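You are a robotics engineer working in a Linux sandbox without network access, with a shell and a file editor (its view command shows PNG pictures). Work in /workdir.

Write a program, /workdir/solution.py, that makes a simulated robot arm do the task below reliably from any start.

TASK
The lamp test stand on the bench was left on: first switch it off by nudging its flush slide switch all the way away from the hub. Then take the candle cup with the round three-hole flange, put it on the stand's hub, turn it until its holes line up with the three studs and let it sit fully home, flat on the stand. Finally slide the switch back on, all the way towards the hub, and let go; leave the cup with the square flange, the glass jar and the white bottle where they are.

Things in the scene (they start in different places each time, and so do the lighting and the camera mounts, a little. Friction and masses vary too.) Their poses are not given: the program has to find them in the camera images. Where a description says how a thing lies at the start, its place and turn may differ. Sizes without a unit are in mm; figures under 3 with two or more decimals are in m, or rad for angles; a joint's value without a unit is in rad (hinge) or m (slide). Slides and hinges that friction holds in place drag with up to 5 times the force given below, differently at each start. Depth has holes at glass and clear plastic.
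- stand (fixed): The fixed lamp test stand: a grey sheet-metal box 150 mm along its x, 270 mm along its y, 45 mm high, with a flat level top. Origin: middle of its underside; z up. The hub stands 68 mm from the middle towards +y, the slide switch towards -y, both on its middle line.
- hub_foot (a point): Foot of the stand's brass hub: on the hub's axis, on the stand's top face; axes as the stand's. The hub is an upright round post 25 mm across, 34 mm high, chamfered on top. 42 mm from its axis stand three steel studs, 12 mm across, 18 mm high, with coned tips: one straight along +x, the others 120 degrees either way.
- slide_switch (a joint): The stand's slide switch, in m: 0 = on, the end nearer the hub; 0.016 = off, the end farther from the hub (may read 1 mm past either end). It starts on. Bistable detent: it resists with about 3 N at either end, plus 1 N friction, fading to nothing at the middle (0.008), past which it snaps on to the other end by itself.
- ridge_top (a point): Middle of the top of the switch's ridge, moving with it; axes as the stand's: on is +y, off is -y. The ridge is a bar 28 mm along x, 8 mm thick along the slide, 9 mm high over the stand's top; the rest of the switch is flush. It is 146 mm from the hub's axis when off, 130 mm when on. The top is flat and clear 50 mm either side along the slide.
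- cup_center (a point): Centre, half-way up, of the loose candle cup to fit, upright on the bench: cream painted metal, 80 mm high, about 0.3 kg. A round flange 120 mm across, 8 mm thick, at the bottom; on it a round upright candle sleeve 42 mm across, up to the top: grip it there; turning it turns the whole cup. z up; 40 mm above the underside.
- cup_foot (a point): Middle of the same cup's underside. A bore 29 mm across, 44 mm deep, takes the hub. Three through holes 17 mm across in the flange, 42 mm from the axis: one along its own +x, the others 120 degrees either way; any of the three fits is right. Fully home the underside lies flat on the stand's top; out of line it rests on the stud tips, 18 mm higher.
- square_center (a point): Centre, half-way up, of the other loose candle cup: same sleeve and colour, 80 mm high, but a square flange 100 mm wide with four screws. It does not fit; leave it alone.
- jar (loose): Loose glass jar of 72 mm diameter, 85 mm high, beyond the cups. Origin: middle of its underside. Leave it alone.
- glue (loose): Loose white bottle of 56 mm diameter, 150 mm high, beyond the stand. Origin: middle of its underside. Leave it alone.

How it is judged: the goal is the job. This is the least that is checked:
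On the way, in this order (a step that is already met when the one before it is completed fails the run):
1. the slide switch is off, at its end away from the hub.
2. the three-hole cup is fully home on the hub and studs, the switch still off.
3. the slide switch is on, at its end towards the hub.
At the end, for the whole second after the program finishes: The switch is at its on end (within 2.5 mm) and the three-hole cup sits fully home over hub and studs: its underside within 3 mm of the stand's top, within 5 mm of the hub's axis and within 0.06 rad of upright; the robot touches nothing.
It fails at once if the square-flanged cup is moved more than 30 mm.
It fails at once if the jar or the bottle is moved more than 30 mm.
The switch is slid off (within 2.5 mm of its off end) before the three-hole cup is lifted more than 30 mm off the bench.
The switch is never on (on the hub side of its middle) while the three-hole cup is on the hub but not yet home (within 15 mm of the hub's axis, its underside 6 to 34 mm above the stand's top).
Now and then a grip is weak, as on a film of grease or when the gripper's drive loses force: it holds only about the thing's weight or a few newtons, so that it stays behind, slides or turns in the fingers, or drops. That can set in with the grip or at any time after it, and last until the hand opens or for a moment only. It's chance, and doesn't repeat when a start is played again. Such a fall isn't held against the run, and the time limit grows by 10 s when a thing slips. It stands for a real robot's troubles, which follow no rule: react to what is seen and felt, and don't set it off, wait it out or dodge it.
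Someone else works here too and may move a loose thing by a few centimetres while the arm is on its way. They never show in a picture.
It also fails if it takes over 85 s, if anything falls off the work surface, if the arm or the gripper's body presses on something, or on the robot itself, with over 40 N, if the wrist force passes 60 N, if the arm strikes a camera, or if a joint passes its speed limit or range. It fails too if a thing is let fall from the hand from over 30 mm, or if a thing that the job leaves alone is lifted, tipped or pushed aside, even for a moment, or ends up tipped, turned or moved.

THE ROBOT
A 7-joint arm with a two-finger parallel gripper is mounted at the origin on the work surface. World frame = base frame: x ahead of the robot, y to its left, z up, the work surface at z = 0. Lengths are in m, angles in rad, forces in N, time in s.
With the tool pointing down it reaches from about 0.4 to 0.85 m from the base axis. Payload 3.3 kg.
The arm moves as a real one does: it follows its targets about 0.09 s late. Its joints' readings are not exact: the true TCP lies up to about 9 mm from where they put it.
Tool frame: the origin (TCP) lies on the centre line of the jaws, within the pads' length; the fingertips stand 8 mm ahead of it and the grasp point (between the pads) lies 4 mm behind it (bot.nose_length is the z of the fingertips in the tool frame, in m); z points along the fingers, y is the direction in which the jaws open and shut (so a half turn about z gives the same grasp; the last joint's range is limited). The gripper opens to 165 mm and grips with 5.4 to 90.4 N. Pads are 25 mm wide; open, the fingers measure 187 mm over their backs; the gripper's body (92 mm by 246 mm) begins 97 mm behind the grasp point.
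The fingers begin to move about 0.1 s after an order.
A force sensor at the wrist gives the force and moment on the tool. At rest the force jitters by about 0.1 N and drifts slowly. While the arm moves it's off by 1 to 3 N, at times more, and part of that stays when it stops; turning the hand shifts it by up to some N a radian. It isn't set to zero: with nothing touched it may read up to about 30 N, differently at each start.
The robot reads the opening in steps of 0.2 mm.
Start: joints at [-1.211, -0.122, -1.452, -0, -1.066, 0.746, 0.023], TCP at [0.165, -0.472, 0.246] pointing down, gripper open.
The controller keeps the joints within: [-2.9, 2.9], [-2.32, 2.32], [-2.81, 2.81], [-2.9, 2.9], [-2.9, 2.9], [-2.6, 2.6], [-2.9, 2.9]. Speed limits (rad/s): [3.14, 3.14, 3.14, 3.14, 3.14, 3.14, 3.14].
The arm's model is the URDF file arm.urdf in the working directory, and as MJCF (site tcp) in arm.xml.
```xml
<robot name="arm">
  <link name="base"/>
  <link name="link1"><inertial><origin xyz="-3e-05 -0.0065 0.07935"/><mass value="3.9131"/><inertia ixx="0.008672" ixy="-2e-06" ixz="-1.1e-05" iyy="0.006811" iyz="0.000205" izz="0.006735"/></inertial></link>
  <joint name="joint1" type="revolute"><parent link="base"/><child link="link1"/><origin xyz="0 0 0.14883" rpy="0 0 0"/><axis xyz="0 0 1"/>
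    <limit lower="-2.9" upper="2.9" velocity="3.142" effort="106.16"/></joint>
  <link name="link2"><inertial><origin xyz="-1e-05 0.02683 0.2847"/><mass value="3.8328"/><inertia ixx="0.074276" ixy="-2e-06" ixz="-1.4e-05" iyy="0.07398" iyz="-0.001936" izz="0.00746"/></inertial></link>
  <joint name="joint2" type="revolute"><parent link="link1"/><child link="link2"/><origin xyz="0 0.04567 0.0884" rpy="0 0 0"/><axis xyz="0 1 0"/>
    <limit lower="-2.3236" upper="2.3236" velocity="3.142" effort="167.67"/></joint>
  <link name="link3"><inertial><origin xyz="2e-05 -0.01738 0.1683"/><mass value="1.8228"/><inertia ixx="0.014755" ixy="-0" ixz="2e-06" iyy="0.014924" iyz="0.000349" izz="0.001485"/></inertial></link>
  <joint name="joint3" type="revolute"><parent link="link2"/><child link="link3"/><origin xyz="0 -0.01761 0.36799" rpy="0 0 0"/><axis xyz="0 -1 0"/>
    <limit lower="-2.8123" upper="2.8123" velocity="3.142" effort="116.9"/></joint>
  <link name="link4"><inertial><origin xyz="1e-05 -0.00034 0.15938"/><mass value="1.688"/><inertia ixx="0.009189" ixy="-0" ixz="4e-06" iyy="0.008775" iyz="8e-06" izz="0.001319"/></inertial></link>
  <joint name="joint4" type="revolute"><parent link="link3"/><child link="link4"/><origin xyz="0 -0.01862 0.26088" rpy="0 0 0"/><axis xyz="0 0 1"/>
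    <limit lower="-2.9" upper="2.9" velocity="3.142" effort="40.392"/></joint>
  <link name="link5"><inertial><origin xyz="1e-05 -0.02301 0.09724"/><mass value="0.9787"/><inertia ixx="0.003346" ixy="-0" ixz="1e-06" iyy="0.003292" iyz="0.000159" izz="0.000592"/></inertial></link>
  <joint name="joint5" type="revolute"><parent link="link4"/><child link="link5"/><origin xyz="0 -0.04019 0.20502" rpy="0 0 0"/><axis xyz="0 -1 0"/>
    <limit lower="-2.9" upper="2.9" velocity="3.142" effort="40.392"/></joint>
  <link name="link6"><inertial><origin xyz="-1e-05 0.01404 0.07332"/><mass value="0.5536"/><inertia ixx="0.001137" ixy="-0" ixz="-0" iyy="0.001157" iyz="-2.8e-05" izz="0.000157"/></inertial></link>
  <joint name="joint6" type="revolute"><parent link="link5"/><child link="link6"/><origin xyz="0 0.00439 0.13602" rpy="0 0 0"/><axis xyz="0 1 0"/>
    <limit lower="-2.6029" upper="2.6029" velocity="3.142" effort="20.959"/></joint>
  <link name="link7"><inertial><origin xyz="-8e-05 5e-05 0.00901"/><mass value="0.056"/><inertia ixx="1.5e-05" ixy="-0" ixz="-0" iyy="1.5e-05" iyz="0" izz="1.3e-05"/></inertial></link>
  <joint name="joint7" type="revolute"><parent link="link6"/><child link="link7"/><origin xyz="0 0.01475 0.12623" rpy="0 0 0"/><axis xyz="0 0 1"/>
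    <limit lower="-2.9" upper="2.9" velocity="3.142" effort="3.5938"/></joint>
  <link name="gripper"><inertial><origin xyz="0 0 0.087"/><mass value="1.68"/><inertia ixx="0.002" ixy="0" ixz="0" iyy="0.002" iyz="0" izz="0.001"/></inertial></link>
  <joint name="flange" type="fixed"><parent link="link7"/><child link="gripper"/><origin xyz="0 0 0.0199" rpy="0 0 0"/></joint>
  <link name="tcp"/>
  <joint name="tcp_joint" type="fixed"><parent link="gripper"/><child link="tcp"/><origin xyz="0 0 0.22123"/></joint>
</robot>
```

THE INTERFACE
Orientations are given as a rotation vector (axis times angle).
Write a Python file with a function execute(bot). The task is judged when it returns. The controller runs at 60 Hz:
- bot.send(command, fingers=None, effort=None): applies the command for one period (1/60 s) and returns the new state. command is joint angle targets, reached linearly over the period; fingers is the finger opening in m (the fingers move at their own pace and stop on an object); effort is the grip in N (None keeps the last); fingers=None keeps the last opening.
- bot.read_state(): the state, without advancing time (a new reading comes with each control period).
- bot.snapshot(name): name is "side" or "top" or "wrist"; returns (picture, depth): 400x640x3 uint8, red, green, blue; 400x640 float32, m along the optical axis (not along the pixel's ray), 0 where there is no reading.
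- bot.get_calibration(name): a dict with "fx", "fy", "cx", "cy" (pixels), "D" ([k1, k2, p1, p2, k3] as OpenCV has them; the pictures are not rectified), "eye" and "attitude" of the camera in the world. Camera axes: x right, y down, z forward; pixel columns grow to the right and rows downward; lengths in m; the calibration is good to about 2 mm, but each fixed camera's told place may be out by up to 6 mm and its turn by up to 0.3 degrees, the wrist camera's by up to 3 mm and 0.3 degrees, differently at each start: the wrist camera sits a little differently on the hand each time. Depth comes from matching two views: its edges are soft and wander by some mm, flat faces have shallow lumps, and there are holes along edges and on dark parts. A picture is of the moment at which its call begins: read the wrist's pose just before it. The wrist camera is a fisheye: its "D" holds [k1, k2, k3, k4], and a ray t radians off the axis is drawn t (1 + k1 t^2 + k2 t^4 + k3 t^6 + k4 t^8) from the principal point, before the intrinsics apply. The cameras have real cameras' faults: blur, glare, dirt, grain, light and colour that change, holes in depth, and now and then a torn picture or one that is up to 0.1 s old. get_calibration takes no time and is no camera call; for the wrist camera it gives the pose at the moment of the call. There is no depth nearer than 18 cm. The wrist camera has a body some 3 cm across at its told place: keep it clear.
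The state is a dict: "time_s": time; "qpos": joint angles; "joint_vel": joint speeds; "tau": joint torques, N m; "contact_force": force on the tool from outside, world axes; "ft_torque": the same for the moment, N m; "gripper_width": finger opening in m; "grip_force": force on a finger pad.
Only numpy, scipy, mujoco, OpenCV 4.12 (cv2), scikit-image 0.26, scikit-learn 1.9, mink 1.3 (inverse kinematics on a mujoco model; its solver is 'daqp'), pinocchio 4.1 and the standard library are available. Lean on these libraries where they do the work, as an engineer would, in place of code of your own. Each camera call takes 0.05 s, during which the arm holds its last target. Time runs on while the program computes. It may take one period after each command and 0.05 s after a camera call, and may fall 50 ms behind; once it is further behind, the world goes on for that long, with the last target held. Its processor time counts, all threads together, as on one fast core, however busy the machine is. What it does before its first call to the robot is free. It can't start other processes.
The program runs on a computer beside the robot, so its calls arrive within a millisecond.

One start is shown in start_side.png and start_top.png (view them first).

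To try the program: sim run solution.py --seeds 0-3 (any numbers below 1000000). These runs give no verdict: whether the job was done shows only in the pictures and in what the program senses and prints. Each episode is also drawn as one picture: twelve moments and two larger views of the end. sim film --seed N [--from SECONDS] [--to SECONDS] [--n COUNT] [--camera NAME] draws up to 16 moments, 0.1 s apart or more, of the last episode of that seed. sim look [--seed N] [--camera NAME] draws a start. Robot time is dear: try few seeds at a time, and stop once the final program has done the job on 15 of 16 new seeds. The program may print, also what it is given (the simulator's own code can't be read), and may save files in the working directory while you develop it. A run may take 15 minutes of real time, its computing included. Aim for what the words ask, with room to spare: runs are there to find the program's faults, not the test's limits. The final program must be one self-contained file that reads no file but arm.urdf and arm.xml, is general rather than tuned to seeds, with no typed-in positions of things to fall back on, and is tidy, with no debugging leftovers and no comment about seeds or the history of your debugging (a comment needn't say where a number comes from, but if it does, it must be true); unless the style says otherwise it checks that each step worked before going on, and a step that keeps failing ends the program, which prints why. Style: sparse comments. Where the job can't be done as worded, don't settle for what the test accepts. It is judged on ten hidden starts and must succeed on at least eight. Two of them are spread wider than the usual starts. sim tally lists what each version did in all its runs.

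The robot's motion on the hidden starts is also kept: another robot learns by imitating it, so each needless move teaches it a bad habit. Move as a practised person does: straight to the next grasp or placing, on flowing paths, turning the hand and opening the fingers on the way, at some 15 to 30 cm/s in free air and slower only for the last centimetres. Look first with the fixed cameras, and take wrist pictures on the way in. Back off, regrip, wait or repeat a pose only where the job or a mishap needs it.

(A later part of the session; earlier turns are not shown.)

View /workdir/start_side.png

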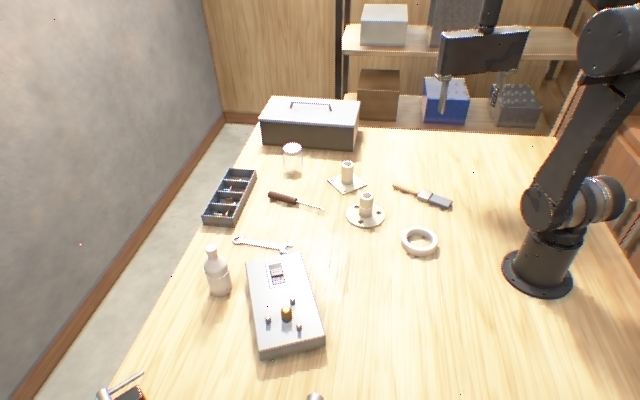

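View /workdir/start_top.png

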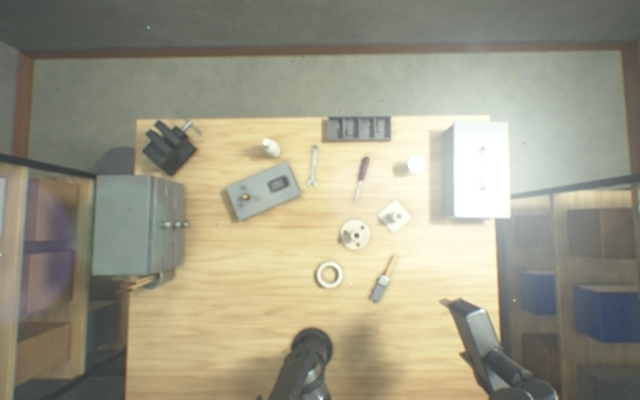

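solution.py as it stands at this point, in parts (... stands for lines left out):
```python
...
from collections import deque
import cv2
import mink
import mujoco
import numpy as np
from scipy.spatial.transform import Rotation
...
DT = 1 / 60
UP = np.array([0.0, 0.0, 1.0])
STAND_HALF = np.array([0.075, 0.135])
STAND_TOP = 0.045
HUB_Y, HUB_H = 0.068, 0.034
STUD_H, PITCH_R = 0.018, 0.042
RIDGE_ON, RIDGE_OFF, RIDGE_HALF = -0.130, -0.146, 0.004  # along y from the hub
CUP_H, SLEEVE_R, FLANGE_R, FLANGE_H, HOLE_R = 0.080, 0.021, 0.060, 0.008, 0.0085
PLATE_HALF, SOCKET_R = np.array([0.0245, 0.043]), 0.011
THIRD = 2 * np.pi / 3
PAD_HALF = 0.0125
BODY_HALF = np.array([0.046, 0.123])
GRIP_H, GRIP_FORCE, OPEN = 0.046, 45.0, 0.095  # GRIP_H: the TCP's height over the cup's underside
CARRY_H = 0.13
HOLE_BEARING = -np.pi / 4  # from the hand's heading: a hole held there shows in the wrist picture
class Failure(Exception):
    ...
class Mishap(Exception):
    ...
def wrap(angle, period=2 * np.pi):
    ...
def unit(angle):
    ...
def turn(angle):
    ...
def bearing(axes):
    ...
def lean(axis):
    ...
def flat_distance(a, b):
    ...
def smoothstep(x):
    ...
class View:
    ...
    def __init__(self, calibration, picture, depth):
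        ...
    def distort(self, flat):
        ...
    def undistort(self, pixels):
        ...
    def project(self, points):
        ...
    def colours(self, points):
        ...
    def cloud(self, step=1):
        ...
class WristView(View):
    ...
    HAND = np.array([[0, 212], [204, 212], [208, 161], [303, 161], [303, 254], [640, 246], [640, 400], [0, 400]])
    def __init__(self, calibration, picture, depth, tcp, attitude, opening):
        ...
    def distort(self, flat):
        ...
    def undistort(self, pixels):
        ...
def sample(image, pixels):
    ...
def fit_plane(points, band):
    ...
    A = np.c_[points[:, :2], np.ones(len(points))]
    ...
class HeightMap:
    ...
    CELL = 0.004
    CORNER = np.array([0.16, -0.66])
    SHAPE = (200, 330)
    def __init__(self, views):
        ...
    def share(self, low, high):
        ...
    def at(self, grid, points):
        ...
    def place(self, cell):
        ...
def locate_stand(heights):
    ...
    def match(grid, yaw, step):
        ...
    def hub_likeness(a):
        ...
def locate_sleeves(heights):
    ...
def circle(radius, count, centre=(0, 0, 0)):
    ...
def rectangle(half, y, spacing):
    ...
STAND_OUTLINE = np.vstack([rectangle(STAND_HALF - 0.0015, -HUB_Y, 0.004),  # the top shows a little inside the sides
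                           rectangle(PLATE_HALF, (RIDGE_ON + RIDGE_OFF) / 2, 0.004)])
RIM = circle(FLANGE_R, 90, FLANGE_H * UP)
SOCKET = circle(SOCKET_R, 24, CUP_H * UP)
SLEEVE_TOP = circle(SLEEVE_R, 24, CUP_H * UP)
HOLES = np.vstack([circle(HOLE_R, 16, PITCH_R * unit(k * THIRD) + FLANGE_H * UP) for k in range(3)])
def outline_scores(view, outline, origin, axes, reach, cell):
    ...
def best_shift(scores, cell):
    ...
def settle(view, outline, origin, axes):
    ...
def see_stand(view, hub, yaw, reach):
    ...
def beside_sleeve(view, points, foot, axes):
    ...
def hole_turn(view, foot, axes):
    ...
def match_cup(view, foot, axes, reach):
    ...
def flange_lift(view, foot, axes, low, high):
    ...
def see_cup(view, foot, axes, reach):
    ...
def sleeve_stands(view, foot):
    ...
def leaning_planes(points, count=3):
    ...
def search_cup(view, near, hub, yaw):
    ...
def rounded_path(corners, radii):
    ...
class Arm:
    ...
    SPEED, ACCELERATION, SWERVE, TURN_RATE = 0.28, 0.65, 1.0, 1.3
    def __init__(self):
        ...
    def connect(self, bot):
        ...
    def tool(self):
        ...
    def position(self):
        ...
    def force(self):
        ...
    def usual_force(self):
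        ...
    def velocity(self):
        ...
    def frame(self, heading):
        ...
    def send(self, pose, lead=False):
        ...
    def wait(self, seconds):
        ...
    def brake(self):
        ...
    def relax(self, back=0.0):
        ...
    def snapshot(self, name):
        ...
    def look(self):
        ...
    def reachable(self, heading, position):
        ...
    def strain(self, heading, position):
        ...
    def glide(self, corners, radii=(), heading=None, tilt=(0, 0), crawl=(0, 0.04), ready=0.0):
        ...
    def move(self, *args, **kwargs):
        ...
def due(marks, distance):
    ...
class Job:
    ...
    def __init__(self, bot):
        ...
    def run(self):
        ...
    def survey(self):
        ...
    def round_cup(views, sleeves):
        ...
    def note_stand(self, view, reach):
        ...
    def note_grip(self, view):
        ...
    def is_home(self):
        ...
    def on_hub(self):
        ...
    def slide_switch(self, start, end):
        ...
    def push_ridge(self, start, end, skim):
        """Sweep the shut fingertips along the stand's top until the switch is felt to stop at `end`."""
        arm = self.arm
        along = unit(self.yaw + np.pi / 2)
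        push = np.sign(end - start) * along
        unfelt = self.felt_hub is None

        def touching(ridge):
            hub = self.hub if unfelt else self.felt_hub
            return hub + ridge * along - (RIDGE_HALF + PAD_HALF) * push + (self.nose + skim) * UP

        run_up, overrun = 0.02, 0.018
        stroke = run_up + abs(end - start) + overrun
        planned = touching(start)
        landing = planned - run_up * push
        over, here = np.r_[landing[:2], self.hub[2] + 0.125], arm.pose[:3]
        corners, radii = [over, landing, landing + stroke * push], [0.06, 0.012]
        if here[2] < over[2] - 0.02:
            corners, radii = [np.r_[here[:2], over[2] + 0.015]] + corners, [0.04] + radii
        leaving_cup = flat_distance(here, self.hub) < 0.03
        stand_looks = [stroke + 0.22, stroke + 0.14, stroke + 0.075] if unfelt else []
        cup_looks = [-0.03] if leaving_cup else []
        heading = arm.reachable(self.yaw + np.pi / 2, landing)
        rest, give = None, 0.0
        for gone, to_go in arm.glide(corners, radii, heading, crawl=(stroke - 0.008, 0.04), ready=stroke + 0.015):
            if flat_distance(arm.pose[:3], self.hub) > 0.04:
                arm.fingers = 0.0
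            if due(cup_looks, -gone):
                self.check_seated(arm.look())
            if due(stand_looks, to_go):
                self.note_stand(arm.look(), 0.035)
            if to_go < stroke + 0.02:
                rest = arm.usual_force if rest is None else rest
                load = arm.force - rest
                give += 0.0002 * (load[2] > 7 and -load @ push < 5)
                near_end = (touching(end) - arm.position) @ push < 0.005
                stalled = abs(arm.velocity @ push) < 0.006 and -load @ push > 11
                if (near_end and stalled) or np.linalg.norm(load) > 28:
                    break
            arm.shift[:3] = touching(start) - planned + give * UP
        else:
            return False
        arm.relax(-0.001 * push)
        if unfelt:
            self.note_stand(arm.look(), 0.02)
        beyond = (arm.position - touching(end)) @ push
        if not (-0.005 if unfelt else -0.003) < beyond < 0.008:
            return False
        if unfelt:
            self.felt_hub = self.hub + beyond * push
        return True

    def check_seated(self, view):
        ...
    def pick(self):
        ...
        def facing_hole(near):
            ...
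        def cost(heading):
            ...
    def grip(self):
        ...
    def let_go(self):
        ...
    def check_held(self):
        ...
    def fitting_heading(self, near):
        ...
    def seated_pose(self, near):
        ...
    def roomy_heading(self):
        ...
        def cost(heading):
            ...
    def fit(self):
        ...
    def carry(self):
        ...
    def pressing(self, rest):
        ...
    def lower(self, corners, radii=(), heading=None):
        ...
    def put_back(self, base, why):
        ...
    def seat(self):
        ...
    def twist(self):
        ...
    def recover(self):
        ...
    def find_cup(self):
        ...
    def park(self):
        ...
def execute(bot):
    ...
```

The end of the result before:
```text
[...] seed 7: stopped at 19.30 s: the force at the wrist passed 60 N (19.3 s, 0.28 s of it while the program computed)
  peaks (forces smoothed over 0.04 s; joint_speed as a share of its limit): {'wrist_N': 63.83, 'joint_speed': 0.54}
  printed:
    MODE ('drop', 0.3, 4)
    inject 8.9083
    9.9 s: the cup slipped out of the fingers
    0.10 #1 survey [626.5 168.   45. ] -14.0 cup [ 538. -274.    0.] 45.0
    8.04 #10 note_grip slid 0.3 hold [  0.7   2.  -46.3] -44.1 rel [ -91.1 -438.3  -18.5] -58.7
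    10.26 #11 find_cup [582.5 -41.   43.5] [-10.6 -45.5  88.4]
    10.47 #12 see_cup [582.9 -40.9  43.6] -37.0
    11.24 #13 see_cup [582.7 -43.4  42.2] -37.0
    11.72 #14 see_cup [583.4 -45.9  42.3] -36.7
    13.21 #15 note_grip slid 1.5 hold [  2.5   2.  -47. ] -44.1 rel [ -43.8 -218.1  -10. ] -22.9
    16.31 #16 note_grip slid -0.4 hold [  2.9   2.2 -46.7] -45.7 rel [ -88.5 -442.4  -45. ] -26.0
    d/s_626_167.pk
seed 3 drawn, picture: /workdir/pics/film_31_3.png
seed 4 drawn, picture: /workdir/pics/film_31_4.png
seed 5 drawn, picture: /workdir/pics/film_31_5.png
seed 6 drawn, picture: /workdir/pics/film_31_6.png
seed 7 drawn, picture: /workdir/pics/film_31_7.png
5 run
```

```bash
cd /workdir; python - <<'E'
s=open('solution.py').read()
def R(a,b):
    global s
    assert s.count(a)==1,a
    s=s.replace(a,b)
R("if flat_distance(arm.pose[:3], self.hub) > 0.04:","if flat_distance(arm.pose[:3], self.foot) > 0.04:")
R('''        leaving_cup = flat_distance(here, self.hub) < 0.03
''','')
R("cup_looks = [-0.03] if leaving_cup else []","cup_looks = [-0.03] if flat_distance(here, self.hub) < 0.03 else []")
open('solution.py','w').write(s)
E
mk(){ cat solution.py dev_tail.py inj.py > inject.py; echo "MODES={S[k]:v for k,v in $1.items()}" >> inject.py; }
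mk "{3:('drop',.2,8),7:('drop',.3,4)}"; sim run inject.py --seeds 3,7 | grep -v -E "#[2-9] |note_stand"; cat solution.py
```

```text
seed 3: ran (30.72 s, 0.12 s of it while the program computed)
  peaks (forces smoothed over 0.04 s; joint_speed as a share of its limit): {'wrist_N': 21.83, 'joint_speed': 0.4}; upsets: ['candle_cup was moved 25 mm at 1.7 s']
  printed:
    MODE ('drop', 0.2, 8)
    inject 8.7083
    9.7 s: the cup slipped out of the fingers
    DONE 29.43
    0.10 #1 survey [485.3 277.8  45. ] 4.0 cup [ 530. -110.    0.] -33.0
    7.79 #10 note_grip slid 0.4 hold [  0.5   1.5 -46.7] -44.0 rel [  29.1 -359.7  -18.6] -36.4
    10.12 #11 find_cup [528.9 166.5  58.3] [ 5.6  7.9 99.5]
    10.21 #12 see_cup [529.  166.5  58.3] 9.3
    10.47 #13 see_cup [529.2 166.2  58.3] 9.8
    10.74 #14 see_cup [529.7 166.1  58.3] 9.6
    12.03 #15 note_grip slid -0.8 hold [  2.3  -0.  -45.5] -40.1 rel [  42.6 -111.7    6.2] 10.2
    15.26 #16 note_grip slid 0.3 hold [  2.1   0.8 -45.8] -40.0 rel [  44.8 -387.   -44.4] 10.7
    18.89 #16 push_ridge True [  -0.2 -129.1   10.4]
    20.12 #17 see_cup [ 532.7 -105.1    7.7] 14.9
    20.38 #18 see_cup [ 531.9 -106.3    7.7] 14.1
    20.61 #19 see_cup [ 532.3 -106.6    7.8] 14.4
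    21.89 #20 note_grip slid 0.7 hold [  0.4   1.3 -46.7] -44.5 rel [  42.9 -385.9  -45.1] 10.7
    22.36 #21 note_grip slid 0.4 hold [  0.3   1.8 -47.1] -44.5 rel [  39.2 -385.1  -18.6] 10.4
    23.81 #22 note_grip slid -0.6 hold [  0.    1.1 -46.6] -44.4 rel [  8.6 -83.8  86.8] 2.5
    24.32 #23 note_grip slid 0.3 hold [  0.    0.9 -46.8] -44.3 rel [-0.4  1.5 54.8] 0.7
    25.68 #24 note_grip slid -0.3 hold [  0.3   1.2 -46.5] -44.7 rel [-0.3 -0.4 -0. ] -0.3
    28.68 #25 push_ridge True [  -0.6 -148.7    9.4]
    d/s_485_277.pk
seed 7: ran (32.71 s, 0.12 s of it while the program computed)
  peaks (forces smoothed over 0.04 s; joint_speed as a share of its limit): {'wrist_N': 20.46, 'joint_speed': 0.54}
  printed:
    MODE ('drop', 0.3, 4)
    inject 8.8083
    9.8 s: the cup slipped out of the fingers
    DONE 31.41
    0.10 #1 survey [626.5 168.   45. ] -14.0 cup [ 538. -274.    0.] 45.0
    7.94 #10 note_grip slid 0.3 hold [  0.7   1.9 -46.4] -44.0 rel [ -91.  -438.4  -18.6] -58.6
    10.16 #11 find_cup [590.2 -43.   43.4] [-11.2 -45.6  88.3]
    10.34 #12 see_cup [590.  -43.4  43.2] -38.7
    11.11 #13 see_cup [590.6 -45.6  42.4] -38.7
    11.57 #14 see_cup [591.4 -47.7  42.4] -37.4
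    13.06 #15 note_grip slid 1.0 hold [  2.6   2.  -46.6] -44.6 rel [ -36.1 -220.2   -9.8] -24.2
    16.14 #16 note_grip slid -0.0 hold [  2.9   2.1 -46.5] -46.2 rel [ -88.4 -442.2  -45.1] -27.3
    20.38 #16 push_ridge True [  -0.3 -129.3   10.5]
    21.82 #17 see_cup NONE
    22.07 #18 see_cup [ 535.3 -270.5    6.2] -41.4
    22.29 #19 see_cup [ 535.5 -271.5    6.3] -41.7
    23.59 #20 note_grip slid -0.1 hold [ -1.1   1.8 -45.7] -44.5 rel [ -93.5 -443.7  -44.9] -27.3
    24.06 #21 note_grip slid 0.0 hold [ -0.7   2.  -45.7] -44.9 rel [ -96.7 -442.1  -18.2] -31.3
    25.73 #22 note_grip slid 0.4 hold [ -1.7   1.9 -46.2] -45.0 rel [-18.7 -86.5  85.4] 18.1
    26.26 #23 note_grip slid -0.0 hold [ -1.7   1.7 -46.1] -44.8 rel [-0.3  2.  55.2] 2.8
    27.61 #24 note_grip slid -0.7 hold [ -0.8   1.9 -45.5] -45.0 rel [-0.1  1.3  0.3] -0.2
    30.66 #25 push_ridge True [  -0.8 -148.5    9.2]
    d/s_626_167.pk
seed 3 drawn, picture: /workdir/pics/film_33_3.png
seed 7 drawn, picture: /workdir/pics/film_33_7.png
2 run
"""Switch the lamp stand off, fit the three-hole candle cup on its hub, switch it on again."""
from collections import deque

import cv2
import mink
import mujoco
import numpy as np
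from scipy.spatial.transform import Rotation

cv2.setNumThreads(1)

DT = 1 / 60
UP = np.array([0.0, 0.0, 1.0])

STAND_HALF = np.array([0.075, 0.135])
STAND_TOP = 0.045
HUB_Y, HUB_H = 0.068, 0.034
STUD_H, PITCH_R = 0.018, 0.042
RIDGE_ON, RIDGE_OFF, RIDGE_HALF = -0.130, -0.146, 0.004  # along y from the hub
CUP_H, SLEEVE_R, FLANGE_R, FLANGE_H, HOLE_R = 0.080, 0.021, 0.060, 0.008, 0.0085
PLATE_HALF, SOCKET_R = np.array([0.0245, 0.043]), 0.011
THIRD = 2 * np.pi / 3

PAD_HALF = 0.0125
BODY_HALF = np.array([0.046, 0.123])
GRIP_H, GRIP_FORCE, OPEN = 0.046, 45.0, 0.095  # GRIP_H: the TCP's height over the cup's underside
CARRY_H = 0.13
HOLE_BEARING = -np.pi / 4  # from the hand's heading: a hole held there shows in the wrist picture


class Failure(Exception):
    """The job can't be finished."""


class Mishap(Exception):
    """The cup has to be found and gripped afresh."""


def wrap(angle, period=2 * np.pi):
    return (angle + period / 2) % period - period / 2


def unit(angle):
    angle = np.asarray(angle, float)
    return np.stack([np.cos(angle), np.sin(angle), np.zeros_like(angle)], -1)


def turn(angle):
    c, s = np.cos(angle), np.sin(angle)
    return np.array([[c, -s, 0], [s, c, 0], [0, 0, 1]])


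def bearing(axes):
    return np.arctan2(axes[1, 0], axes[0, 0])


def lean(axis):
    """The rotation vector that tips the vertical on to `axis`."""
    hinge = np.cross(UP, axis)
    return hinge / np.sinc(np.arccos(np.clip(axis[2], -1, 1)) / np.pi)


def flat_distance(a, b):
    return np.linalg.norm((a - b)[..., :2], axis=-1)


def smoothstep(x):
    x = np.clip(x, 0, 1)
    return x * x * (3 - 2 * x)


# ---------------------------------------------------------------- cameras

class View:
    """One picture with its depth and calibration."""

    def __init__(self, calibration, picture, depth):
        self.picture, self.depth = picture, depth
        self.focal = np.array([calibration["fx"], calibration["fy"]])
        self.centre = np.array([calibration["cx"], calibration["cy"]])
        self.K = np.array([[self.focal[0], 0, self.centre[0]], [0, self.focal[1], self.centre[1]], [0, 0, 1]])
        self.D = np.asarray(calibration["D"], float)
        self.eye = np.array(calibration["eye"], float)
        self.R = Rotation.from_rotvec(calibration["attitude"]).as_matrix()
        self.clear = np.zeros(depth.shape, np.uint8)
        self.clear[2:-2, 2:-2] = 1

    def distort(self, flat):
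        r2 = (flat ** 2).sum(-1, keepdims=True)
        return flat * (1 + r2 * (self.D[0] + r2 * (self.D[1] + r2 * self.D[4]))) * self.focal + self.centre

    def undistort(self, pixels):
        return cv2.undistortPoints(pixels, self.K, self.D)

    def project(self, points):
        local = ((points - self.eye) @ self.R).reshape(-1, 1, 3)
        return self.distort(local[..., :2] / np.maximum(local[..., 2:], 1e-3)).reshape(*points.shape[:-1], 2)

    def colours(self, points):
        """The colour drawn at each point, and whether the point is in clear view."""
        pixels = self.project(points)
        return sample(self.picture, pixels).astype(np.float32), sample(self.clear, pixels) > 0

    def cloud(self, step=1):
        v, u = np.array(np.nonzero(self.depth[::step, ::step] * self.clear[::step, ::step])) * step
        if not len(u):
            return np.empty((0, 3))
        rays = np.c_[self.undistort(np.c_[u, v].astype(float)[:, None])[:, 0], np.ones(len(u))]
        return (rays * self.depth[v, u, None]) @ self.R.T + self.eye


class WristView(View):
    """A wrist picture with the hand masked out, levelled on the bench about the TCP."""
    HAND = np.array([[0, 212], [204, 212], [208, 161], [303, 161], [303, 254], [640, 246], [640, 400], [0, 400]])

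    def __init__(self, calibration, picture, depth, tcp, attitude, opening):
        super().__init__(calibration, picture, depth)
        self.tcp, self.heading = tcp, bearing(-attitude)
        finger = np.array([[x, -opening / 2 - y, z] for x in (-0.015, 0.015)
                           for y in (-0.004, 0.015) for z in (-0.09, 0.01)])
        outline = cv2.convexHull(self.project(tcp + finger @ attitude.T).astype(np.int32))
        for polygon in (self.HAND, outline):
            cv2.fillPoly(self.clear, [polygon.astype(np.int32)], 0)
        self.points, self.bench = self.cloud(3), None
        near = (np.abs(self.points[:, 2]) < 0.03) & (flat_distance(self.points, self.eye) < 0.3)
        if near.sum() > 200:
            a, b, c = fit_plane(self.points[near][::2] - tcp * [1, 1, 0], 0.003)
            if np.hypot(a, b) < 0.05:
                level = Rotation.from_rotvec([-b, a, 0]).as_matrix()
                self.eye, self.R = tcp + level @ (self.eye - tcp), level @ self.R
                self.points, self.bench = tcp + (self.points - tcp) @ level.T, c

    def distort(self, flat):
        return cv2.fisheye.distortPoints(flat, self.K, self.D)

    def undistort(self, pixels):
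        return cv2.fisheye.undistortPoints(pixels, self.K, self.D)


def sample(image, pixels):
    grid = pixels.reshape(-1, pixels.shape[-2], 2).astype(np.float32)
    values = cv2.remap(image, grid, None, cv2.INTER_LINEAR, borderMode=cv2.BORDER_REPLICATE)
    return values.reshape(pixels.shape[:-1] + image.shape[2:])


def fit_plane(points, band):
    """Coefficients of z = a x + b y + c through the bulk of the points."""
    A = np.c_[points[:, :2], np.ones(len(points))]
    plane = np.array([0, 0, np.median(points[:, 2])])
    for width in (2 * band, band, band):
        near = np.abs(A @ plane - points[:, 2]) < width
        plane = np.linalg.lstsq(A[near], points[near, 2], rcond=None)[0]
    return plane


class HeightMap:
    """The reachable bench on a grid, from the fixed cameras' depth."""
    CELL = 0.004
    CORNER = np.array([0.16, -0.66])
    SHAPE = (200, 330)

    def __init__(self, views):
        self.clouds = []
        for view in views:
            points = view.cloud()
            cells = np.floor((points[:, :2] - self.CORNER) / self.CELL).astype(int)
            keep = ((cells >= 0) & (cells < self.SHAPE)).all(1) & (points[:, 2] > -0.03)
            points, cells = points[keep], cells[keep]
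            bench = points[points[:, 2] < 0.02][::10]
            if len(bench) < 100:
                continue
            a, b, c = fit_plane(bench, 0.008)
            heights = points[:, 2] - (a * points[:, 0] + b * points[:, 1] + c)
            self.clouds.append((np.ravel_multi_index(cells.T, self.SHAPE), heights))

    def share(self, low, high):
        """Per cell: +1 where the surface lies between the two heights, -1 where not, 0 where unseen."""
        votes, counts = np.zeros((2, np.prod(self.SHAPE)))
        for cells, heights in self.clouds:
            votes += np.bincount(cells, np.where((heights > low) & (heights < high), 1, -1), len(votes))
            counts += np.bincount(cells, minlength=len(votes))
        votes, counts = (cv2.GaussianBlur(a.reshape(self.SHAPE), (0, 0), 0.7) for a in (votes, counts))
        return (votes / (counts + 0.1)).astype(np.float32)

    def at(self, grid, points):
        return sample(grid, ((points[..., :2] - self.CORNER) / self.CELL - 0.5)[..., ::-1])

    def place(self, cell):
        return np.insert(self.CORNER + (np.asarray(cell) + 0.5) * self.CELL, 2, 0.0, axis=-1)


def locate_stand(heights):
    """Foot of the hub and the stand's yaw, or None."""
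    level = heights.share(0.028, 0.085)
    reach = int(0.18 / heights.CELL)
    offsets = np.stack(np.mgrid[-reach:reach + 1, -reach:reach + 1], -1) * heights.CELL

    def match(grid, yaw, step):
        beyond = (np.abs(offsets[::step, ::step] @ turn(yaw)[:2, :2]) - STAND_HALF).max(-1)
        kernel = np.clip(-beyond / heights.CELL, -1, 1) * (beyond < 0.016)
        scores = cv2.filter2D(grid, -1, (kernel / np.abs(kernel).sum()).astype(np.float32),
                              borderType=cv2.BORDER_CONSTANT)
        return scores.max(), yaw, np.unravel_index(scores.argmax(), scores.shape)

    yaw = max(match(level[::3, ::3], a, 3) for a in np.radians(np.arange(-90, 90, 5)))[1]
    score, yaw, cell = max(match(level, yaw + a, 1) for a in np.radians(np.arange(-4, 5)))
    if score < 0.5:
        return None
    middle = heights.place(cell) + STAND_TOP * UP
    patch = np.array([[x, y, 0] for x in np.linspace(-0.01, 0.01, 5) for y in np.linspace(-0.01, 0.01, 5)])
    raised = heights.share(0.057, 0.1)

    def hub_likeness(a):
        hub = middle + HUB_Y * unit(a + np.pi / 2)
        return heights.at(raised, hub + patch).mean()

    yaw = max((yaw, wrap(yaw + np.pi)), key=hub_likeness)
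    return middle + HUB_Y * unit(yaw + np.pi / 2), yaw


def locate_sleeves(heights):
    """Feet of the free-standing posts of a sleeve's size, the likeliest first."""
    reach = int(0.05 / heights.CELL)
    radius = np.hypot(*np.mgrid[-reach:reach + 1, -reach:reach + 1]) * heights.CELL
    disc, ring = radius < SLEEVE_R - 0.002, (radius > 0.030) & (radius < 0.048)
    top = cv2.filter2D(heights.share(0.045, 0.098), -1, disc / disc.sum())
    around = cv2.filter2D(heights.share(-0.03, 0.03), -1, ring / ring.sum())
    scores = np.minimum(top + 0.3, around) + 0.5 * top
    feet = []
    for _ in range(4):
        cell = np.unravel_index(scores.argmax(), scores.shape)
        if scores[cell] < 0.3:
            break
        feet.append(heights.place(cell))
        cv2.circle(scores, (int(cell[1]), int(cell[0])), reach, -1, -1)
    return feet


# ---------------------------------------------------------------- outlines

def circle(radius, count, centre=(0, 0, 0)):
    """An outline is an array of (point, outward normal) pairs."""
    normals = unit(np.arange(count) * 2 * np.pi / count)
    return np.stack([centre + radius * normals, normals], 1)


def rectangle(half, y, spacing):
    sides = []
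    for k in range(4):
        out, along = unit(k * np.pi / 2), unit((k + 1) * np.pi / 2)
        length = half[1 - k % 2] - 0.006
        for t in np.linspace(-length, length, round(2 * length / spacing) + 1):
            sides.append([half[k % 2] * out + t * along + [0, y, 0], out])
    return np.array(sides)


STAND_OUTLINE = np.vstack([rectangle(STAND_HALF - 0.0015, -HUB_Y, 0.004),  # the top shows a little inside the sides
                           rectangle(PLATE_HALF, (RIDGE_ON + RIDGE_OFF) / 2, 0.004)])
RIM = circle(FLANGE_R, 90, FLANGE_H * UP)
SOCKET = circle(SOCKET_R, 24, CUP_H * UP)
SLEEVE_TOP = circle(SLEEVE_R, 24, CUP_H * UP)
HOLES = np.vstack([circle(HOLE_R, 16, PITCH_R * unit(k * THIRD) + FLANGE_H * UP) for k in range(3)])


def outline_scores(view, outline, origin, axes, reach, cell):
    """How well a flat outline lies on the picture's edges, for every shift in its plane."""
    middle = (outline[:, 0].max(0) + outline[:, 0].min(0)) / 2
    spots = np.round((outline[:, 0] - middle)[:, :2] / cell).astype(int)
    shifts = round(reach / cell)
    half = np.abs(spots).max(0)
    x, y = (np.arange(-n - shifts, n + shifts + 1) * cell for n in half)
    grid = middle + np.stack(np.broadcast_arrays(x[:, None], y[None], 0.0), -1)
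    colour, clear = view.colours(origin + grid @ axes.T)
    gx, gy = np.gradient(cv2.GaussianBlur(np.log(colour + 25), (0, 0), 0.8), axis=(0, 1))
    clear = cv2.erode(clear.astype(np.uint8), np.ones((3, 3), np.uint8)) > 0
    energy = (gx * gx + gy * gy).sum(-1)
    grain = np.median(energy[clear]) if clear.any() else 0
    field = np.dstack([(gx * gx - gy * gy).sum(-1), 2 * (gx * gy).sum(-1)])
    field *= (clear / (energy + 6 * grain + 4e-4))[..., None]
< truncated lines 335-746 >
...p the shut fingertips along the stand's top until the switch is felt to stop at `end`."""
        arm = self.arm
        along = unit(self.yaw + np.pi / 2)
        push = np.sign(end - start) * along
        unfelt = self.felt_hub is None

        def touching(ridge):
            hub = self.hub if unfelt else self.felt_hub
            return hub + ridge * along - (RIDGE_HALF + PAD_HALF) * push + (self.nose + skim) * UP

        run_up, overrun = 0.02, 0.018
        stroke = run_up + abs(end - start) + overrun
        planned = touching(start)
        landing = planned - run_up * push
        over, here = np.r_[landing[:2], self.hub[2] + 0.125], arm.pose[:3]
        corners, radii = [over, landing, landing + stroke * push], [0.06, 0.012]
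        if here[2] < over[2] - 0.02:
            corners, radii = [np.r_[here[:2], over[2] + 0.015]] + corners, [0.04] + radii
        stand_looks = [stroke + 0.22, stroke + 0.14, stroke + 0.075] if unfelt else []
        cup_looks = [-0.03] if flat_distance(here, self.hub) < 0.03 else []
        heading = arm.reachable(self.yaw + np.pi / 2, landing)
        rest, give = None, 0.0
        for gone, to_go in arm.glide(corners, radii, heading, crawl=(stroke - 0.008, 0.04), ready=stroke + 0.015):
            if flat_distance(arm.pose[:3], self.foot) > 0.04:
                arm.fingers = 0.0
            if due(cup_looks, -gone):
                self.check_seated(arm.look())
            if due(stand_looks, to_go):
                self.note_stand(arm.look(), 0.035)
            if to_go < stroke + 0.02:
                rest = arm.usual_force if rest is None else rest
                load = arm.force - rest
                give += 0.0002 * (load[2] > 7 and -load @ push < 5)
                near_end = (touching(end) - arm.position) @ push < 0.005
                stalled = abs(arm.velocity @ push) < 0.006 and -load @ push > 11
                if (near_end and stalled) or np.linalg.norm(load) > 28:
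                    break
            arm.shift[:3] = touching(start) - planned + give * UP
        else:
            return False
        arm.relax(-0.001 * push)
        if unfelt:
            self.note_stand(arm.look(), 0.02)
        beyond = (arm.position - touching(end)) @ push
        if not (-0.005 if unfelt else -0.003) < beyond < 0.008:
            return False
        if unfelt:
            self.felt_hub = self.hub + beyond * push
        return True

    def check_seated(self, view):
        if view.bench is not None:
            gap = flange_lift(view, np.r_[self.hub[:2], view.bench + STAND_TOP], np.eye(3), 0.004 - FLANGE_H, 0.04)
            if gap is not None and gap > 0.0025:
                self.arm.brake()
                raise Mishap("the cup did not stay home when let go")

    # ---- cup

    def pick(self):
        """Go to the sleeve, looking on the way, and grip it."""
        arm = self.arm
        here = arm.pose[:3]
        first = self.parking is None
        if first:
            self.foot = self.foot + self.hub - self.surveyed_hub
            self.parking, preferred = self.foot, self.yaw - HOLE_BEARING - 0.45
        else:
            preferred = arm.pose[3]
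        planned, axis = self.foot, self.axes[:, 2]
        tilt = lean(axis) if axis[2] < 0.998 else np.zeros(3)

        def facing_hole(near):
            upright = Rotation.from_rotvec(-lean(axis)).as_matrix() @ self.axes
            return near + wrap(bearing(upright) - HOLE_BEARING - near, THIRD)

        def cost(heading):
            fingers = planned + CUP_H * axis + np.outer([-1, 1], unit(heading + np.pi / 2)) * (OPEN / 2 + 0.005)
            room = min((flat_distance(fingers, post).min() for post in self.posts), default=1)
            return abs(heading - preferred) + 300 * max(0.05 - room, 0) + arm.strain(heading, planned)

        heading = min((facing_hole(preferred) + k * THIRD for k in (-1, 0, 1)), key=cost)
        grasp = planned + GRIP_H * axis
        over = planned + (CUP_H + 0.09) * axis
        corners, radii = [over, grasp], [0.05]
        if flat_distance(here, planned) < 0.012 and here[2] < over[2] and not tilt.any():
            corners, radii = [grasp], []
        elif here[2] < over[2] - 0.04:
            corners, radii = [np.r_[here[:2], over[2] - 0.02]] + corners, [0.05] + radii
        marks = [0.21, 0.14, 0.095] if radii else []
        crawl = (0.05, 0.13 if first else 0.07)
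        rest = None
        for gone, to_go in arm.glide(corners, radii, heading, tilt[:2], crawl=crawl, ready=0.05):
            if gone > 0.025:
                arm.fingers, arm.effort = OPEN if to_go > 0.006 else 0.0, GRIP_FORCE
            if due(marks, to_go):
                view = arm.look()
                on_bench = self.foot[2] < 0.02 and not tilt.any() and view.bench is not None
                guess = np.r_[self.foot[:2], view.bench] if on_bench else self.foot
                cup = see_cup(view, guess, self.axes, 0.06)
                if cup:
                    self.foot, self.axes = np.r_[cup[0][:2], self.foot[2]], cup[1]
                    arm.shift[:] = *(self.foot - planned), arm.reachable(facing_hole(heading), planned) - heading
                elif first and not marks and not sleeve_stands(view, guess):
                    arm.brake()
                    raise Mishap("the cup is not where it was seen")
            if to_go < 0.055:
                rest = arm.usual_force if rest is None else rest
                if np.linalg.norm(arm.force - rest) > 16:
                    arm.relax()
                    arm.move([arm.pose[:3] + 0.04 * axis], tilt=arm.pose[4:])
                    raise Mishap("the fingers struck something on the way down")
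        self.grip()

    def grip(self):
        arm = self.arm
        for _ in range(3):
            arm.fingers, arm.effort = 0.0, GRIP_FORCE
            widths = deque(maxlen=4)
            for _ in range(50):
                arm.send(arm.pose)
                widths.append(arm.state["gripper_width"])
                if len(widths) == 4 and np.ptp(widths) < 0.0007 and widths[-1] < 2 * SLEEVE_R + 0.005:
                    break
            if abs(arm.state["gripper_width"] - 2 * SLEEVE_R) > 0.005:
                raise Mishap("the fingers did not close on the sleeve")
            if arm.state["grip_force"] > 0.5 * GRIP_FORCE:
                break
            print(f"{arm.state['time_s']:.1f} s: the grip is weak, gripping again")
            self.let_go()
        frame = arm.frame(arm.pose[3])
        self.hold = (self.foot - arm.position) @ frame * [1, 0, 1]
        self.hold_turn = bearing(frame.T @ self.axes)
        self.note_grip(arm.look())

    def let_go(self):
        arm = self.arm
        arm.fingers = 0.075
        for _ in range(40):
            arm.send(arm.pose)
            if arm.state["gripper_width"] > 2 * SLEEVE_R + 0.01:
                return
        raise Failure("the fingers would not open")

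    def check_held(self):
        arm = self.arm
        if arm.state["gripper_width"] < 2 * SLEEVE_R - 0.006:
            self.foot = np.r_[arm.position[:2], 0.0]
            if arm.step[2] < 0:
                arm.relax()
            else:
                arm.brake()
            arm.move([arm.pose[:3] + 0.03 * UP])
            raise Mishap("the cup slipped out of the fingers")

    def fitting_heading(self, near):
        return near + wrap(self.yaw - self.hold_turn - near, THIRD)

    def seated_pose(self, near):
        """TCP position and heading that put the held cup home."""
        heading = self.fitting_heading(near)
        return np.r_[self.hub - turn(heading) @ self.hold, heading]

    def roomy_heading(self):
        """Of the headings that line the holes up, the handiest that keeps the gripper's body off tall things."""
        def cost(heading):
            beyond = (np.abs(((self.tall - self.hub) @ turn(heading))[:, :2]) - BODY_HALF).max(1).min(initial=1)
            return abs(heading - usual) + 10 * (beyond < 0.005) + self.arm.strain(heading, self.hub)

        usual = self.arm.reachable(self.yaw - HOLE_BEARING, self.hub)
        return min((self.fitting_heading(usual) + k * THIRD for k in (-1, 0, 1)), key=cost)

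    def fit(self):
        if not self.on_hub():
            self.carry()
        self.seat()
        self.let_go()

    def carry(self):
        """Lift the cup, turn it on the way and lower it over the hub until it stops."""
        arm = self.arm
        here, base = arm.pose[:3], self.foot[2]
        planned = self.seated_pose(self.roomy_heading())
        height = max(planned[2] - STAND_TOP + CARRY_H, here[2] + 0.05)
        press = 0.008
        above_hub = HUB_H + press
        corners = [np.r_[here[:2], height], np.r_[planned[:2], height], planned[:3] - press * UP]
        lifted, marks = [-0.04], [above_hub + 0.11, above_hub + 0.014]
        rest, at_start = None, arm.usual_force
        for gone, to_go in arm.glide(corners, [0.06, 0.035], planned[3], crawl=(above_hub + 0.012, 0.04),
                                     ready=above_hub + 0.002):
            self.check_held()
            if gone < 0.05 and arm.state["grip_force"] < 0.5 * GRIP_FORCE:
                self.put_back(base, "the grip went weak")
            if due(lifted, -gone) and self.note_grip(arm.look()) > 0.006:
                self.put_back(base, "the cup slid in the fingers")
            if due(marks, to_go):
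                view = arm.look()
                self.note_grip(view)
                if not marks:
                    self.note_stand(view, 0.01)
                arm.shift[:] = self.seated_pose(planned[3]) - planned
            if to_go < above_hub + 0.008:
                rest = arm.usual_force if rest is None else rest
                if self.pressing(rest):
                    break
            elif np.linalg.norm(arm.force - at_start) > 32:
                break

    def pressing(self, rest):
        load = self.arm.force - rest
        return (load[2] > 12 and self.arm.velocity[2] > -0.01) or np.linalg.norm(load) > 25

    def lower(self, corners, radii=(), heading=None):
        arm = self.arm
        rest = None
        for _ in arm.glide(corners, radii, heading, arm.pose[4:] if heading is None else (0, 0), crawl=(1, 0.04)):
            self.check_held()
            if arm.step[2] < 0:
                rest = arm.usual_force if rest is None else rest
                if self.pressing(rest):
                    break

    def put_back(self, base, why):
        arm = self.arm
        arm.brake()
        arm.wait(0.1)
        self.note_grip(arm.look())
        self.check_held()
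        self.lower([arm.pose[:3] - (self.foot[2] - base + 0.002) * UP])
        arm.relax()
        self.foot = np.r_[self.foot[:2], base]
        raise Mishap(why)

    def seat(self):
        """Look at how the cup sits and mend what keeps it up, until it is home."""
        arm = self.arm
        on_top = on_studs = 0
        for _ in range(16):
            arm.relax()
            view = arm.look()
            self.check_held()
            self.note_grip(view)
            self.note_stand(view, 0.01)
            gap = self.foot[2] - self.hub[2]
            if gap < HUB_H - 0.008 and flat_distance(self.foot, self.hub) < 0.02:  # only the bore lets it this low
                self.hub = np.r_[self.foot[:2], self.hub[2]]
                if gap < 0.004:
                    return
            print(f"{arm.state['time_s']:.1f} s: the cup stopped {1000 * gap:.0f} mm short of home")
            if flat_distance(self.foot, self.hub) > 0.03:
                self.carry()
                continue
            goal = self.seated_pose(arm.pose[3])
            if self.on_hub():
                on_studs += 1
                if on_studs > 3 or self.hold[2] > -0.024:
                    raise Mishap("the cup won't go down in this grip")
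                if on_studs > 1 and gap > STUD_H - 0.005:
                    self.twist()
                    goal = np.r_[arm.pose[:2], goal[2], arm.pose[3]]
                clear = min(gap, STUD_H) + 0.003
            else:
                goal[:3] += 0.004 * np.sqrt(on_top) * unit(2.4 * on_top)
                on_top += 1
                clear = max(gap, HUB_H) + 0.004
            rise = np.r_[arm.pose[:2], goal[2] + clear]
            arm.move([rise, np.r_[goal[:2], rise[2]]], [0.003], arm.reachable(goal[3], self.hub), crawl=(1, 0.06))
            self.lower([goal[:3] - 0.008 * UP])
        raise Failure("the cup would not go on to the hub")

    def twist(self):
        """Turn the cup, pressed lightly on the stud tips, until it sinks."""
        arm = self.arm
        arm.move([arm.pose[:3] + 0.004 * UP])
        rest, top = arm.usual_force, arm.pose[2] - 0.004
        way = np.sign(np.arctan2(self.hub[1], self.hub[0]) - arm.pose[3]) or 1.0
        for step in np.r_[np.zeros(15), np.full(25, -0.008), np.full(290, 0.008)]:
            sink = np.clip((6 - (arm.force - rest)[2]) * 0.0001, -0.0005, 0.0005)
            arm.send(arm.pose + [0, 0, -sink, way * step, 0, 0])
            self.check_held()
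            if arm.position[2] < top - 0.003:
                break
        arm.relax()

    def recover(self):
        """Open the hand and find the cup again; push the switch once more if the cup may have hit it."""
        self.let_go()
        self.find_cup()
        ridge = self.hub + RIDGE_OFF * unit(self.yaw + np.pi / 2)
        if flat_distance(self.foot, ridge) < FLANGE_R + 0.03 and self.foot[2] > 0.02:
            self.pick()
            self.park()
            self.slide_switch(RIDGE_ON, RIDGE_OFF)

    def find_cup(self):
        arm = self.arm
        near, heading = self.foot, arm.pose[3]
        for side in (None, 0.0, -1.3, 1.3):
            if side is not None:
                vantage = np.r_[near[:2], 0.21] - 0.1 * unit(heading - 0.5 + side)
                arm.move([np.r_[arm.pose[:2], 0.21], vantage], [0.04])
                arm.wait(0.1)
            cup = search_cup(arm.look(), near, self.hub, self.yaw)
            if cup:
                self.foot, self.axes = cup
                return
        views = [View(*arm.snapshot(name)) for name in ("top", "side")]
        cup = self.round_cup(views, locate_sleeves(HeightMap(views)))
        if not cup:
            raise Failure("the cup can't be found standing anywhere")
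        self.foot, self.axes = cup[0] + self.hub - self.surveyed_hub, cup[1]

    def park(self):
        arm = self.arm
        goal = self.parking - turn(arm.pose[3]) @ self.hold
        height = max(goal[2] + CARRY_H, arm.pose[2] + 0.05)
        corners = [np.r_[arm.pose[:2], height], np.r_[goal[:2], height], goal + 0.03 * UP]
        for _ in arm.glide(corners, [0.05, 0.04], ready=0.05):
            self.check_held()
        self.lower([goal - 0.006 * UP])
        arm.relax()
        self.note_grip(arm.look())
        self.let_go()


def execute(bot):
    try:
        Job(bot).run()
    except Failure as failure:
        print(f"stopped: {failure}")
```

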